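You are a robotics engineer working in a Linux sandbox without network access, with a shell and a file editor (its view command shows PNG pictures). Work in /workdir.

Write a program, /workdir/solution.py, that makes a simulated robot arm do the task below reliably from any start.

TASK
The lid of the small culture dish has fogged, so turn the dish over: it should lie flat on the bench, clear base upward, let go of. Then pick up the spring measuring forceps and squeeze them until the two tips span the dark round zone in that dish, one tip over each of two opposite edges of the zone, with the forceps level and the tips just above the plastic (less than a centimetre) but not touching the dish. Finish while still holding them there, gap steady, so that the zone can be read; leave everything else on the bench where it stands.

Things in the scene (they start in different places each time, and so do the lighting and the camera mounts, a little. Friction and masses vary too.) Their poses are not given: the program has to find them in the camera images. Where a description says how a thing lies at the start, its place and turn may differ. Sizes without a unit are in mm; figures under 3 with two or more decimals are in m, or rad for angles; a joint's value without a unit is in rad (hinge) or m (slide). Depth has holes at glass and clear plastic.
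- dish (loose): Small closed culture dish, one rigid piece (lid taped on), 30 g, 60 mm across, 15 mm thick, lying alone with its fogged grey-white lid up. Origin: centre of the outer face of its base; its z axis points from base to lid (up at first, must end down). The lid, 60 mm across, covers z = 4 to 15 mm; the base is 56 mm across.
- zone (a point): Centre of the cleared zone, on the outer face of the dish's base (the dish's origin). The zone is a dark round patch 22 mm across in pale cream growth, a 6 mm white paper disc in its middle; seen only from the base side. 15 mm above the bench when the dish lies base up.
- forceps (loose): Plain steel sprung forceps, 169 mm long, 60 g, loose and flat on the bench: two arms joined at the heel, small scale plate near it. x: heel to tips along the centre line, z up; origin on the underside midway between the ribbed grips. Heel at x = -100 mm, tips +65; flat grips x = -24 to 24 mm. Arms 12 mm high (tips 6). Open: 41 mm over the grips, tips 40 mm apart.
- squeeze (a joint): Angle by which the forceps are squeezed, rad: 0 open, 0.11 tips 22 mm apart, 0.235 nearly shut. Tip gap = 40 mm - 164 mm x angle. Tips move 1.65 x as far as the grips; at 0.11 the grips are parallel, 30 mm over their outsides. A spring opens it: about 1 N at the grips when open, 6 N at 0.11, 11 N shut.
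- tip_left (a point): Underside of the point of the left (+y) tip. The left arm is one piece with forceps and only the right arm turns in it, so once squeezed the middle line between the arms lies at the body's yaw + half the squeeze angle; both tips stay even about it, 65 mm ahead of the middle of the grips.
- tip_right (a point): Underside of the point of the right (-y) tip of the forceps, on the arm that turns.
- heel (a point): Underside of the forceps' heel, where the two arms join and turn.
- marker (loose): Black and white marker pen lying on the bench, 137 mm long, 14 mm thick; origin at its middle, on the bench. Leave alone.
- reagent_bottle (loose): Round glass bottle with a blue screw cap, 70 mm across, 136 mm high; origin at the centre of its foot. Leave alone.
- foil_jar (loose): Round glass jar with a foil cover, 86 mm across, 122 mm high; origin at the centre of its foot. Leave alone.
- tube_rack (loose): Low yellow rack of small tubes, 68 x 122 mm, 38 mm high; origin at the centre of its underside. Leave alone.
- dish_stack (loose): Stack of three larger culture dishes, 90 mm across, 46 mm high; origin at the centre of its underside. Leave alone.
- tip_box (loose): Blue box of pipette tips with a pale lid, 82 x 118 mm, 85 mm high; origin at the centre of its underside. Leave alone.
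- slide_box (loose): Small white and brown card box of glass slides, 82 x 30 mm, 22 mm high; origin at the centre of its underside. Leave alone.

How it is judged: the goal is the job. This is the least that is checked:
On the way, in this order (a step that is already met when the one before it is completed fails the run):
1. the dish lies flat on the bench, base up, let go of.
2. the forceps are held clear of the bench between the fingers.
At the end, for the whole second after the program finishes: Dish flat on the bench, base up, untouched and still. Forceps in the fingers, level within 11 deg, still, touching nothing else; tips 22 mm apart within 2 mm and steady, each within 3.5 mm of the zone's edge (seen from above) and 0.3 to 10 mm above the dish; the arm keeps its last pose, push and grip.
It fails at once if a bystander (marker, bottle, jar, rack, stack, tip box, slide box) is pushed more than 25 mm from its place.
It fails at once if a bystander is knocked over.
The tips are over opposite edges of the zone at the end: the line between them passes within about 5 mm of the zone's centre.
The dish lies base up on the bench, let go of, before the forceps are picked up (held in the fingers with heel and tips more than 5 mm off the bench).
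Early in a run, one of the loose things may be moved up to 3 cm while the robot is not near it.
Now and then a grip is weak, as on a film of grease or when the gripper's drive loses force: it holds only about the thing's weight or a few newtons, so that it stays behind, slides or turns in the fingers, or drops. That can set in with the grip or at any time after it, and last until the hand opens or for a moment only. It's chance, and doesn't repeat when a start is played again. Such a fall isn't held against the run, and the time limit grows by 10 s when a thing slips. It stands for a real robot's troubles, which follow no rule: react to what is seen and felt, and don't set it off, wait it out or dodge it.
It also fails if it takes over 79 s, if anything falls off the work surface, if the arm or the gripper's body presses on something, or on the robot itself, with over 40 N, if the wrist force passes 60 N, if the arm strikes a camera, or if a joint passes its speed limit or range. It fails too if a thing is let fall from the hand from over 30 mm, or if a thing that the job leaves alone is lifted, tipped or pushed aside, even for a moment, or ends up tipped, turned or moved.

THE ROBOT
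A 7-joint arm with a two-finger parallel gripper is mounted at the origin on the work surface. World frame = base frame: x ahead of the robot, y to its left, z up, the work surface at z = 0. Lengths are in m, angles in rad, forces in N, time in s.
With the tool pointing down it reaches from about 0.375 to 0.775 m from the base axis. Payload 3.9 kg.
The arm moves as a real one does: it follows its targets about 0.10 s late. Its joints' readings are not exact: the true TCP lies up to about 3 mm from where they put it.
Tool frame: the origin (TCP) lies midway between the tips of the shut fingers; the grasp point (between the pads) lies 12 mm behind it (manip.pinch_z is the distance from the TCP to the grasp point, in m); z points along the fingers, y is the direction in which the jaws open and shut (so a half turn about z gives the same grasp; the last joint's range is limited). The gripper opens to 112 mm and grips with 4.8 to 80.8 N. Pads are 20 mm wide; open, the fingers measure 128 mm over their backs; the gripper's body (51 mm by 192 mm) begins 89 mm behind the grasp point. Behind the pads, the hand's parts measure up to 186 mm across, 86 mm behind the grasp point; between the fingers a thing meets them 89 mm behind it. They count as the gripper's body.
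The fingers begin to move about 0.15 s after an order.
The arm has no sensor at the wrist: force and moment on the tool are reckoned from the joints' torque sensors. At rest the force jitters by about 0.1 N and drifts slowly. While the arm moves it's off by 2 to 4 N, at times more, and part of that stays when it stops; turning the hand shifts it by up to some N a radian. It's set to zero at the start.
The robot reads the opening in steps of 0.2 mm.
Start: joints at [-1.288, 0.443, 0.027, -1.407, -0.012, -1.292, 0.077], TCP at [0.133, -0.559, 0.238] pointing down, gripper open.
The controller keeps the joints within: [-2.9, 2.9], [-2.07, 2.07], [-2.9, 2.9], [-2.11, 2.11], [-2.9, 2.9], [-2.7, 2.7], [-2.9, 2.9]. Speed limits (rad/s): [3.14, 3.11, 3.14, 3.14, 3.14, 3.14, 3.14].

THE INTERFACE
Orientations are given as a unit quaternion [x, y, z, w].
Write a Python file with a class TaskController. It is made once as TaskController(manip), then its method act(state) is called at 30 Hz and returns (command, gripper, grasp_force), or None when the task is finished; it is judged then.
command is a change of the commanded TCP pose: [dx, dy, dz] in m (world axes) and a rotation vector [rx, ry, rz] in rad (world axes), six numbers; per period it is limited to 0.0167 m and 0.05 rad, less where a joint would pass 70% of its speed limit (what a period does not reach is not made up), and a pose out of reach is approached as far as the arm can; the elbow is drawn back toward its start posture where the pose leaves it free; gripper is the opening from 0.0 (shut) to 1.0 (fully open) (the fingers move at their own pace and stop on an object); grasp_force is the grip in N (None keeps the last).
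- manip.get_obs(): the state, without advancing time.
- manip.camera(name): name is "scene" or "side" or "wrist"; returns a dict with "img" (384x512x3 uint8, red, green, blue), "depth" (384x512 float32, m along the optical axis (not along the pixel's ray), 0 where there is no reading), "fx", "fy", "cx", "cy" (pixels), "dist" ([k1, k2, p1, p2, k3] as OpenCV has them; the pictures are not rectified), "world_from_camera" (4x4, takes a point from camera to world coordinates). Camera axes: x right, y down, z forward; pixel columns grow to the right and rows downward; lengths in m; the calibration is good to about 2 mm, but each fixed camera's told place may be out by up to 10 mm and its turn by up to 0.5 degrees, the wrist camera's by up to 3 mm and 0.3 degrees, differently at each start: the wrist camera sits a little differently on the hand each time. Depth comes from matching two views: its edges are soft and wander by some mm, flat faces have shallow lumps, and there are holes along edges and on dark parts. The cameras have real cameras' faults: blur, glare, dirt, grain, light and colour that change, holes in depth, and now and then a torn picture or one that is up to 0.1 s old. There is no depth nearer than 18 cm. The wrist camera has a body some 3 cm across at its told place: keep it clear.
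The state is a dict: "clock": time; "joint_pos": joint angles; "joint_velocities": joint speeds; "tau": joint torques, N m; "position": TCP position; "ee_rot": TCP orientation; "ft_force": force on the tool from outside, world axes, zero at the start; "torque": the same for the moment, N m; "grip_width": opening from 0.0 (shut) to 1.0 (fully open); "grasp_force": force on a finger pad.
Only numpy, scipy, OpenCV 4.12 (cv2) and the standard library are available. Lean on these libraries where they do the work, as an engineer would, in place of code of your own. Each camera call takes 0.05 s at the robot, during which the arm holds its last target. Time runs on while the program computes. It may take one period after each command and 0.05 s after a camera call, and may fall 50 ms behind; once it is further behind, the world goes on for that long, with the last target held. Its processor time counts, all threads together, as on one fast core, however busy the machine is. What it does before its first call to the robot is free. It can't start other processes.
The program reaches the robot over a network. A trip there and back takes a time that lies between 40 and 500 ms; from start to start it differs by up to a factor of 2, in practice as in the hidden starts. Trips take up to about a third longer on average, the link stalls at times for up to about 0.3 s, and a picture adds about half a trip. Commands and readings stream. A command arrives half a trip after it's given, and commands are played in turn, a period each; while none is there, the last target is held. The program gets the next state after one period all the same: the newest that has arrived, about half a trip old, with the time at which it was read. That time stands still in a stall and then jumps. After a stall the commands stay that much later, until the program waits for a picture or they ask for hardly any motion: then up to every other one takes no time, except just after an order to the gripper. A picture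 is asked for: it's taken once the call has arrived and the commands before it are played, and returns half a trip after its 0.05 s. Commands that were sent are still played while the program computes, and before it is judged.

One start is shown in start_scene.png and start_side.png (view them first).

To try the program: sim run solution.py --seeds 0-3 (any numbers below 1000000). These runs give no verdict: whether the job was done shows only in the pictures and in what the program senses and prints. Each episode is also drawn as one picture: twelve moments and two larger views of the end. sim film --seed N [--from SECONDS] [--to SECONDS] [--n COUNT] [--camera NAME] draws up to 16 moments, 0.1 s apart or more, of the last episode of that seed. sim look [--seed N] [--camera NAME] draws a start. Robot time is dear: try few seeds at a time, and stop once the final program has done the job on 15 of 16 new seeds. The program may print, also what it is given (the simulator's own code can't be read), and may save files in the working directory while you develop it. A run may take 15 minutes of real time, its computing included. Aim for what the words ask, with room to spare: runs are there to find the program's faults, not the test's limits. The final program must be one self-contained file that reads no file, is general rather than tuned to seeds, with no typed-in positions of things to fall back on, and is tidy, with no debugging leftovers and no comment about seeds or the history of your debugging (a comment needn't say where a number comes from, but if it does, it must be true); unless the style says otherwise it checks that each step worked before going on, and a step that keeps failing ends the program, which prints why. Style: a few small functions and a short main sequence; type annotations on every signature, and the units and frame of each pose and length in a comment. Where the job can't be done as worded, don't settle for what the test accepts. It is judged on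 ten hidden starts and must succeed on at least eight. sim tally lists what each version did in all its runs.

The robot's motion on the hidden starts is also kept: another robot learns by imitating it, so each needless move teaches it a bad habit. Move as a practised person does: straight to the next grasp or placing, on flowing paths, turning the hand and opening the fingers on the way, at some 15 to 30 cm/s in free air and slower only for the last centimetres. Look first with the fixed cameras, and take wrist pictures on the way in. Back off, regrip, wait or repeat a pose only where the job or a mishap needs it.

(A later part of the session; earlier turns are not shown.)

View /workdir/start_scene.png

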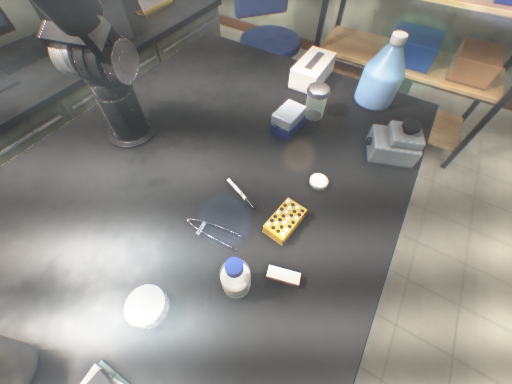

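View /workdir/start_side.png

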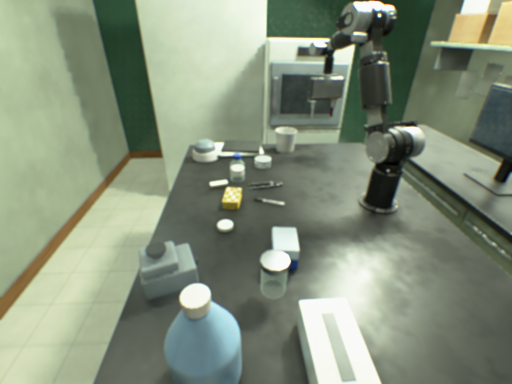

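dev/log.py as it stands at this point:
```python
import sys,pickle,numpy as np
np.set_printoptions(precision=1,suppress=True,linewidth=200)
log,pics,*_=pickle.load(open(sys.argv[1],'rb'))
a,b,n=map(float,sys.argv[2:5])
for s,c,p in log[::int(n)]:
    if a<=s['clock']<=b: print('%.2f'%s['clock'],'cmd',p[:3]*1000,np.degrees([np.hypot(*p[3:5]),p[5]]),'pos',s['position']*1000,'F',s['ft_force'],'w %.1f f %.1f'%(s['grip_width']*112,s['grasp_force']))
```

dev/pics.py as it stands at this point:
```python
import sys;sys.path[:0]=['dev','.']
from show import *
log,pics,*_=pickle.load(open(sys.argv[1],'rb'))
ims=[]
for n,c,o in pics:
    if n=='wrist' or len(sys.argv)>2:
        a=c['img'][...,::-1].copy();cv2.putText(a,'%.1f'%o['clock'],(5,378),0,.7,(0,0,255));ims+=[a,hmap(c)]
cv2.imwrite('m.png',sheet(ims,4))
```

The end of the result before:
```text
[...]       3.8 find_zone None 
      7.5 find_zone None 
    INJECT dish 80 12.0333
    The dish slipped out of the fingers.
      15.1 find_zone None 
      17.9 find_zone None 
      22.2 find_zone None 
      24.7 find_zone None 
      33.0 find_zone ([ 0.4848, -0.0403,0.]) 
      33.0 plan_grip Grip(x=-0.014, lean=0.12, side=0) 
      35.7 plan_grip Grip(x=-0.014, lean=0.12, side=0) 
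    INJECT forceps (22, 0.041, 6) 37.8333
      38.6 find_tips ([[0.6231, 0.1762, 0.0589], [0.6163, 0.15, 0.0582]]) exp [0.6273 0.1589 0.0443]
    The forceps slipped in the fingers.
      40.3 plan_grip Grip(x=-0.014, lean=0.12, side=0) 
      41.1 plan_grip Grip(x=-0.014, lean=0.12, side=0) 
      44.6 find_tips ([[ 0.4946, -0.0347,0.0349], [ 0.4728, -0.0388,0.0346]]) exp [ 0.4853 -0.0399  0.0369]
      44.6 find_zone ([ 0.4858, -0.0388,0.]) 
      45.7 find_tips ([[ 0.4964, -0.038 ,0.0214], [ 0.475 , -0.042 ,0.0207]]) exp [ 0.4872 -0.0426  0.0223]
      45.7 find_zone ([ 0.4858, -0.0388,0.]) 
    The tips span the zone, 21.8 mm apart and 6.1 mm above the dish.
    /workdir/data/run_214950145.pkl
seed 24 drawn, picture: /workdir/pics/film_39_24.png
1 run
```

```bash
cd /workdir; python3 dev/log.py data/run_214909855.pkl 4 9 3; echo; python3 dev/log.py data/run_214950145.pkl 3.3 8.5 3; echo;  python3 dev/log.py data/run_214950145.pkl 17.5 23 5; python3 dev/pics.py data/run_214950145.pkl
```

View /workdir/m.png

```text
4.00 cmd [578.8 141.8 129.2] [ 58.5 -60.4] pos [593.   57.3 172.2] F [ 2.  -1.   1.6] w 76.0 f 0.0
4.10 cmd [575.6 156.5 107.7] [ 59.4 -60.2] pos [590.5  84.2 164.2] F [ 1.2 -1.8  1.7] w 76.0 f 0.0
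4.19 cmd [574.  163.2  86.3] [ 59.9 -60. ] pos [587.4 108.  155.1] F [ 2.1 -1.8  1.3] w 76.0 f 0.0
4.30 cmd [573.5 164.9  74.3] [ 60. -60.] pos [582.5 133.6 141.2] F [ 1.9 -1.7  2.3] w 76.0 f 0.0
4.40 cmd [573.5 165.   71.7] [ 60. -60.] pos [577.7 151.8 123.6] F [ 0.9 -1.7  2. ] w 76.0 f 0.0
5.18 cmd [573.6 164.9  71.5] [ 60. -60.] pos [573.9 164.7  73. ] F [ 1.7 -0.1  1.1] w 76.0 f 0.0
5.28 cmd [574.7 162.8  69.1] [ 60. -60.] pos [573.7 164.5  72.6] F [1.5 0.2 1.8] w 76.0 f 0.0
5.39 cmd [578.1 156.8  62.3] [ 60. -60.] pos [573.9 164.6  72. ] F [ 1.  -0.3  1.5] w 76.0 f 0.0
5.47 cmd [582.9 148.   52.3] [ 60. -60.] pos [575.  163.4  70.3] F [0.7 1.2 1.3] w 76.0 f 0.0
5.59 cmd [587.6 139.4  42.3] [ 60. -60.] pos [578.1 160.2  62.6] F [0.2 1.2 1.7] w 76.0 f 0.0
5.68 cmd [590.9 133.5  34.1] [ 60. -60.] pos [582.5 154.   53.5] F [1.3 1.5 1.9] w 76.0 f 0.0
5.78 cmd [592.6 130.4  27.8] [ 60. -60.] pos [586.6 143.9  44.1] F [ 1.9 -0.2  1. ] w 76.0 f 0.0
5.88 cmd [593.8 128.4  22.2] [ 60. -60.] pos [590.3 134.6  34.8] F [2.  0.2 1.5] w 76.0 f 0.0
5.98 cmd [594.9 126.5  16.9] [ 60. -60.] pos [592.2 130.5  28.7] F [ 0.3 -0.3  2.2] w 76.0 f 0.0
6.08 cmd [595.7 125.1  13.2] [ 60. -60.] pos [593.1 128.1  23.2] F [ 1.7 -0.1  1.5] w 76.0 f 0.0
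6.18 cmd [596.  124.6  11.8] [ 60. -60.] pos [593.6 125.6  17.8] F [0.6 0.1 1.2] w 76.0 f 0.0
6.28 cmd [596.  124.6  11.7] [ 60. -60.] pos [593.9 123.2  13.7] F [ 0.3 -0.5  0.5] w 76.0 f 0.0
6.38 cmd [596.  124.6  11.7] [ 60. -60.] pos [595.3 122.   12.2] F [ 1.2 -0.6  0.2] w 76.0 f 0.0
6.48 cmd [596.  124.6  11.7] [ 60. -60.] pos [597.  121.4  12.6] F [ 0.1 -0.7  0.3] w 76.0 f 0.0
6.58 cmd [596.  124.6  11.7] [ 60. -60.] pos [597.3 120.9  12.9] F [ 0.7 -0.2 -0.5] w 74.5 f 0.0
6.68 cmd [596.  124.6  11.7] [ 60. -60.] pos [596.9 121.9  12.7] F [ 0.6 -0.5  1.2] w 64.4 f 0.0
6.78 cmd [596.  124.6  12.1] [ 60. -60.] pos [596.6 122.8  12.7] F [ 0.2 -0.8  1.3] w 59.6 f 6.0
6.89 cmd [596.1 124.4  17.5] [ 60.  -59.1] pos [596.4 123.5  12.7] F [ 0.8 -1.5  1.3] w 59.6 f 6.0
6.98 cmd [596.6 123.6  29.1] [ 60.  -55.4] pos [596.1 123.9  12.7] F [ 1.5 -0.6  0.6] w 59.8 f 1.2
7.08 cmd [597.4 122.3  40. ] [ 60.  -48.7] pos [595.9 124.1  13.6] F [ 1.9 -2.  -0.8] w 59.8 f 1.1
7.18 cmd [598.4 120.8  45.8] [ 60. -41.] pos [597.5 125.6  22.6] F [ 3.   0.8 -1.3] w 56.9 f 0.1
7.28 cmd [598.9 120.   47.8] [ 60.  -37.1] pos [598.  124.8  35.3] F [ 1.6 -1.1 -1.6] w 46.4 f 0.0
7.38 cmd [598.9 120.   47.8] [ 60.  -37.1] pos [599.1 124.2  42.5] F [ 2.4 -1.4 -0.9] w 45.1 f 0.0
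7.39 cmd [598.9 120.   47.8] [ 60.  -37.1] pos [599.1 124.2  42.9] F [ 2.4 -1.  -0.6] w 45.1 f 0.0
7.58 cmd [598.9 120.   47.8] [ 60.  -37.1] pos [599.3 122.7  45.4] F [ 1.6 -0.2  0.2] w 46.4 f 0.0
7.69 cmd [598.9 120.   47.8] [ 60.  -37.1] pos [598.8 122.   46. ] F [ 1.5  0.3 -0.1] w 57.5 f 0.0
7.78 cmd [598.9 120.   47.8] [ 60.  -37.1] pos [598.8 122.   46.4] F [1.8 0.4 0.3] w 68.8 f 0.0
7.88 cmd [598.8 120.   50.3] [ 59.6 -37.1] pos [599.1 121.5  47. ] F [ 1.7  0.9 -0.3] w 75.1 f 0.0
7.98 cmd [598.8 120.2  57.3] [ 57.7 -36.9] pos [599.  118.4  48.5] F [ 0.8  1.  -1. ] w 76.0 f 0.0
8.08 cmd [598.8 120.4  64.8] [ 54.  -36.5] pos [599.2 116.6  49.1] F [ 0.8 -0.1 -0.5] w 76.0 f 0.0
8.18 cmd [598.8 120.8  69. ] [ 49.4 -36. ] pos [598.8 117.8  50.8] F [ 1.1  0.1 -1.8] w 76.0 f 0.0
8.28 cmd [598.7 121.2  71.4] [ 44.9 -35.5] pos [598.6 119.7  58.6] F [ 0.8  0.2 -1.6] w 76.0 f 0.0
8.38 cmd [598.7 121.5  73.1] [ 40.3 -35. ] pos [598.8 120.2  66.9] F [ 1.2 -0.5 -1.1] w 76.0 f 0.0
8.48 cmd [598.7 121.9  74.5] [ 35.7 -34.5] pos [599.  120.8  72.1] F [ 1.2 -0.7 -0.3] w 76.0 f 0.0
8.58 cmd [598.6 122.2  75.6] [ 31.1 -34. ] pos [599.  120.8  74.8] F [ 0.7 -0.9 -0.9] w 76.0 f 0.0
8.68 cmd [598.6 122.6  76.6] [ 26.6 -33.5] pos [598.4 120.5  76.1] F [ 1.2  0.2 -1.5] w 76.0 f 0.0
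8.79 cmd [598.6 122.9  77.4] [ 22. -33.] pos [595.9 119.2  76.1] F [ 1.7 -0.3 -1. ] w 76.0 f 0.0
8.88 cmd [598.5 123.3  78.1] [ 17.4 -32.5] pos [595.1 119.1  76.5] F [ 0.9  1.3 -1.3] w 76.0 f 0.0
8.98 cmd [598.5 123.7  78.7] [ 12.8 -32. ] pos [594.9 119.7  77.3] F [ 0.7  2.1 -0.5] w 76.0 f 0.0

3.37 cmd [591.  -61.3 125.2] [ 58.7 -79.9] pos [ 585.  -107.6  162.6] F [-1.5 -1.5  0.4] w 76.0 f 0.0
3.46 cmd [592.5 -50.1 101.8] [ 59.6 -80. ] pos [589.1 -85.6 150.8] F [-1.4  0.7  0.4] w 76.0 f 0.0
3.55 cmd [593.  -45.9  81.8] [ 59.9 -80. ] pos [591.3 -67.1 136.1] F [-1.8  0.1  0.4] w 76.0 f 0.0
3.66 cmd [593.1 -45.1  72.9] [ 60. -80.] pos [593.  -51.3 111.9] F [-1.5  2.1  0.7] w 76.0 f 0.0
3.77 cmd [593.1 -45.1  71.7] [ 60. -80.] pos [592.4 -44.9  87.6] F [-1.4  1.8 -0.8] w 76.0 f 0.0
4.30 cmd [593.1 -45.2  71.7] [ 59.8 -79.8] pos [593.3 -45.5  73.3] F [-2.5 -0.3 -0.2] w 76.0 f 0.0
4.41 cmd [593.3 -46.1  71.7] [ 58.6 -78.2] pos [593.3 -45.4  72.8] F [-3.  -0.2 -0.3] w 76.0 f 0.0
4.50 cmd [593.6 -48.   71.7] [ 55.8 -74.7] pos [594.2 -45.3  72.5] F [-1.8 -0.6 -0.3] w 76.0 f 0.0
4.59 cmd [594.  -50.5  71.7] [ 52.4 -70.3] pos [595.9 -43.6  69.9] F [-1.8  0.6 -2.3] w 76.0 f 0.0
4.71 cmd [594.5 -53.   71.7] [ 48.9 -65.9] pos [595.7 -45.9  69.7] F [-1.4  2.1 -1.7] w 76.0 f 0.0
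4.81 cmd [594.9 -55.5  71.7] [ 45.5 -61.4] pos [595.4 -48.5  69.8] F [-1.7  1.4 -0.3] w 76.0 f 0.0
4.91 cmd [595.3 -58.   71.7] [ 42.2 -56.9] pos [595.4 -51.1  70.1] F [-1.7  2.1 -0.9] w 76.0 f 0.0
5.01 cmd [595.7 -60.6  71.7] [ 39.  -52.5] pos [595.7 -53.8  70.3] F [-1.5  2.4 -0.9] w 76.0 f 0.0
5.09 cmd [596.1 -63.1  71.7] [ 35.9 -48. ] pos [596.3 -56.   70.3] F [-1.3  1.8 -1.9] w 76.0 f 0.0
5.20 cmd [596.5 -65.6  71.7] [ 33.  -43.6] pos [597.5 -58.9  70.7] F [-1.9  2.  -1.5] w 76.0 f 0.0
5.31 cmd [596.9 -68.2  71.7] [ 30.2 -39.1] pos [598.5 -61.9  71. ] F [-1.3  1.1 -0.5] w 76.0 f 0.0
5.41 cmd [597.2 -70.7  71.7] [ 27.8 -34.6] pos [598.6 -64.5  70.7] F [-0.9  1.2 -0.1] w 76.0 f 0.0
5.49 cmd [597.6 -73.2  71.7] [ 25.6 -30.2] pos [598.9 -66.7  70.6] F [-2.   1.2 -0.7] w 76.0 f 0.0
5.61 cmd [597.9 -75.8  71.7] [ 23.9 -25.7] pos [599.  -69.7  70.4] F [-1.3  1.1 -0.8] w 76.0 f 0.0
5.70 cmd [598.2 -78.3  71.7] [ 22.7 -21.2] pos [599.2 -72.1  70.2] F [-1.6  0.9 -1.3] w 76.0 f 0.0
5.81 cmd [598.5 -80.9  71.7] [ 22.1 -16.8] pos [599.4 -74.8  69.9] F [-0.6  1.5 -1.2] w 76.0 f 0.0
5.90 cmd [598.9 -83.5  71.7] [ 22.2 -12.3] pos [599.5 -77.1  69.6] F [-1.6  0.1 -1. ] w 76.0 f 0.0
6.01 cmd [599.1 -86.   71.7] [22.9 -7.8] pos [599.6 -79.7  69.4] F [-0.4 -1.1 -0.5] w 76.0 f 0.0
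6.10 cmd [599.4 -88.6  71.7] [24.2 -3.4] pos [599.9 -81.9  69.3] F [-1.1 -0.6  0.5] w 76.0 f 0.0
6.20 cmd [599.7 -91.2  71.7] [26.   1.1] pos [600.2 -84.3  69.2] F [-0.9 -0.6 -0.7] w 76.0 f 0.0
6.31 cmd [600.  -93.8  71.7] [28.3  5.6] pos [600.6 -87.   69.4] F [-1.2  0.1 -2.1] w 76.0 f 0.0
6.40 cmd [600.2 -96.3  71.7] [30.8 10. ] pos [601.8 -90.1  72.5] F [-1.2  0.   0.3] w 76.0 f 0.0
6.50 cmd [600.5 -98.9  71.7] [33.6 14.5] pos [603.  -93.5  74.2] F [-1.  -0.6 -0.8] w 76.0 f 0.0
6.59 cmd [ 600.7 -101.5   71.7] [36.6 19. ] pos [604.7 -96.6  74.7] F [-1.  -0.2 -2. ] w 76.0 f 0.0
6.70 cmd [ 600.9 -104.1   71.7] [39.7 23.4] pos [604.8 -99.9  74.1] F [-0.1 -0.1 -1.6] w 76.0 f 0.0
6.80 cmd [ 601.1 -106.7   71.7] [42.9 27.9] pos [ 603.5 -102.3   72.7] F [-0.1 -1.3 -1. ] w 76.0 f 0.0
6.90 cmd [ 601.3 -109.3   71.7] [46.2 32.3] pos [ 601.6 -103.9   71. ] F [ 1.  -0.7 -1.5] w 76.0 f 0.0
6.92 cmd [ 601.5 -111.9   71.7] [49.6 36.8] pos [ 601.4 -104.4   70.7] F [ 1.4 -0.3 -0.1] w 76.0 f 0.0
6.92 cmd [ 601.7 -114.5   71.7] [53.1 41.3] pos [ 601.4 -104.4   70.7] F [ 1.4 -0.3 -0.1] w 76.0 f 0.0
7.21 cmd [ 601.8 -117.    71.7] [56.5 45.6] pos [ 600.9 -108.8   69.4] F [ 1.1  0.3 -0.5] w 76.0 f 0.0
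7.28 cmd [ 601.9 -118.8   71.7] [58.9 48.6] pos [ 601.2 -108.5   71. ] F [ 0.4 -0.1 -0.5] w 76.0 f 0.0
7.40 cmd [ 602.  -119.5   71.7] [59.9 49.9] pos [ 602.2 -110.6   71.5] F [-0.6 -0.4 -1.8] w 76.0 f 0.0
7.49 cmd [ 602.  -119.6   71.7] [60. 50.] pos [ 602.  -113.4   70.7] F [-0.1 -0.4 -1.1] w 76.0 f 0.0
8.30 cmd [ 602.3 -119.1   71.1] [60. 50.] pos [ 602.4 -118.8   72.3] F [ 0.5 -1.1 -1.3] w 76.0 f 0.0
8.39 cmd [ 604.8 -116.1   67.5] [60. 50.] pos [ 602.3 -119.    72.4] F [ 0.1 -0.4 -1.1] w 76.0 f 0.0
8.49 cmd [ 610.1 -109.5   59.5] [60. 50.] pos [ 602.  -121.1   72.1] F [ 0.3 -0.6 -0.8] w 76.0 f 0.0

17.62 cmd [627.5 -54.1  74.4] [57.8 35.7] pos [624.9 -53.9  77.8] F [-1.2 -1.5 -1. ] w 76.0 f 0.0
17.79 cmd [628.8 -54.1  71.9] [59.9 39.8] pos [628.  -53.8  76. ] F [-0.4 -0.9 -1.3] w 76.0 f 0.0
18.66 cmd [629.  -54.   71.5] [60. 40.] pos [628.9 -54.2  72. ] F [ 1.7 -0.1 -1.1] w 76.0 f 0.0
18.82 cmd [634.2 -49.9  65.2] [60. 40.] pos [628.8 -54.1  72.1] F [ 2.  -0.8 -1.1] w 76.0 f 0.0
19.00 cmd [647.3 -39.6  49.3] [60. 40.] pos [630.7 -53.1  71. ] F [-0.6 -2.3 -0.4] w 76.0 f 0.0
19.15 cmd [658.1 -31.2  34.6] [60. 40.] pos [641.4 -46.2  58.6] F [ 0.2 -2.6  0.8] w 76.0 f 0.0
19.32 cmd [662.2 -27.8  24.5] [60. 40.] pos [654.6 -33.   40.2] F [-0.2 -1.9 -0.2] w 76.0 f 0.0
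19.50 cmd [664.2 -26.1  18.1] [60. 40.] pos [661.2 -27.7  28.5] F [-1.  -1.3  0.7] w 76.0 f 0.4
19.67 cmd [662.5 -27.6  20.9] [60. 40.] pos [663.6 -26.5  19.8] F [-0.6 -2.4  0.2] w 76.0 f 0.1
19.83 cmd [653.5 -35.1  35.8] [60. 40.] pos [663.9 -26.1  18.5] F [-0.4 -2.6  0.2] w 76.0 f 0.1
20.00 cmd [641.7 -45.   55.3] [60. 40.] pos [658.3 -32.   25.9] F [ 1.7 -1.  -2.3] w 76.0 f 0.0
20.16 cmd [633.3 -52.1  69.3] [60. 40.] pos [647.2 -41.8  46.7] F [ 1.1 -1.4 -2.4] w 76.0 f 0.0
20.33 cmd [631.8 -53.3  71.7] [60. 40.] pos [636.5 -52.3  65.3] F [ 0.5 -1.7 -1.6] w 76.0 f 0.0
20.50 cmd [632.3 -53.   72.9] [59.1 39.2] pos [632.5 -55.   71.9] F [ 0.9 -1.1 -1.9] w 76.0 f 0.0
20.66 cmd [634.7 -51.   76.1] [54.  34.8] pos [631.8 -53.5  74. ] F [ 1.1 -2.  -2.3] w 76.0 f 0.0
20.82 cmd [638.  -48.4  77.5] [47.2 29. ] pos [630.2 -51.3  74.3] F [ 0.3 -2.7 -1.9] w 76.0 f 0.0
21.00 cmd [641.2 -45.8  78.2] [40.4 23.1] pos [634.  -49.6  76.5] F [-1.4 -1.5 -1.5] w 76.0 f 0.0
21.12 cmd [644.4 -43.1  78.7] [33.6 17.3] pos [636.6 -47.6  77.8] F [-1.5 -1.5 -1.9] w 76.0 f 0.0
21.12 cmd [647.6 -40.4  79.1] [26.8 11.4] pos [636.6 -47.6  77.8] F [-1.5 -1.5 -1.9] w 76.0 f 0.0
21.50 cmd [650.8 -37.7  79.4] [19.9  5.6] pos [640.6 -42.8  78.4] F [-0.5 -2.3 -0.4] w 76.0 f 0.0
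21.67 cmd [654.  -34.9  79.7] [13.1 -0.3] pos [643.2 -44.1  77.8] F [-1.8 -1.4 -1.1] w 76.0 f 0.0
21.82 cmd [657.2 -32.1  79.9] [ 6.3 -6.1] pos [648.1 -40.2  83.6] F [-0.1 -1.  -0.6] w 76.0 f 0.0
22.00 cmd [659.7 -30.   80. ] [  1.1 -10.6] pos [651.6 -36.5  84.3] F [-0.8 -2.  -1.4] w 76.0 f 0.0
22.16 cmd [660.2 -29.5  80. ] [  0.  -11.6] pos [654.5 -33.7  84.3] F [-1.5 -0.7 -0.3] w 76.0 f 0.0
22.97 cmd [660.  -29.3  80. ] [  0.5 -12. ] pos [660. -30.  81.] F [-0.7  0.   0.1] w 76.0 f 0.0
```

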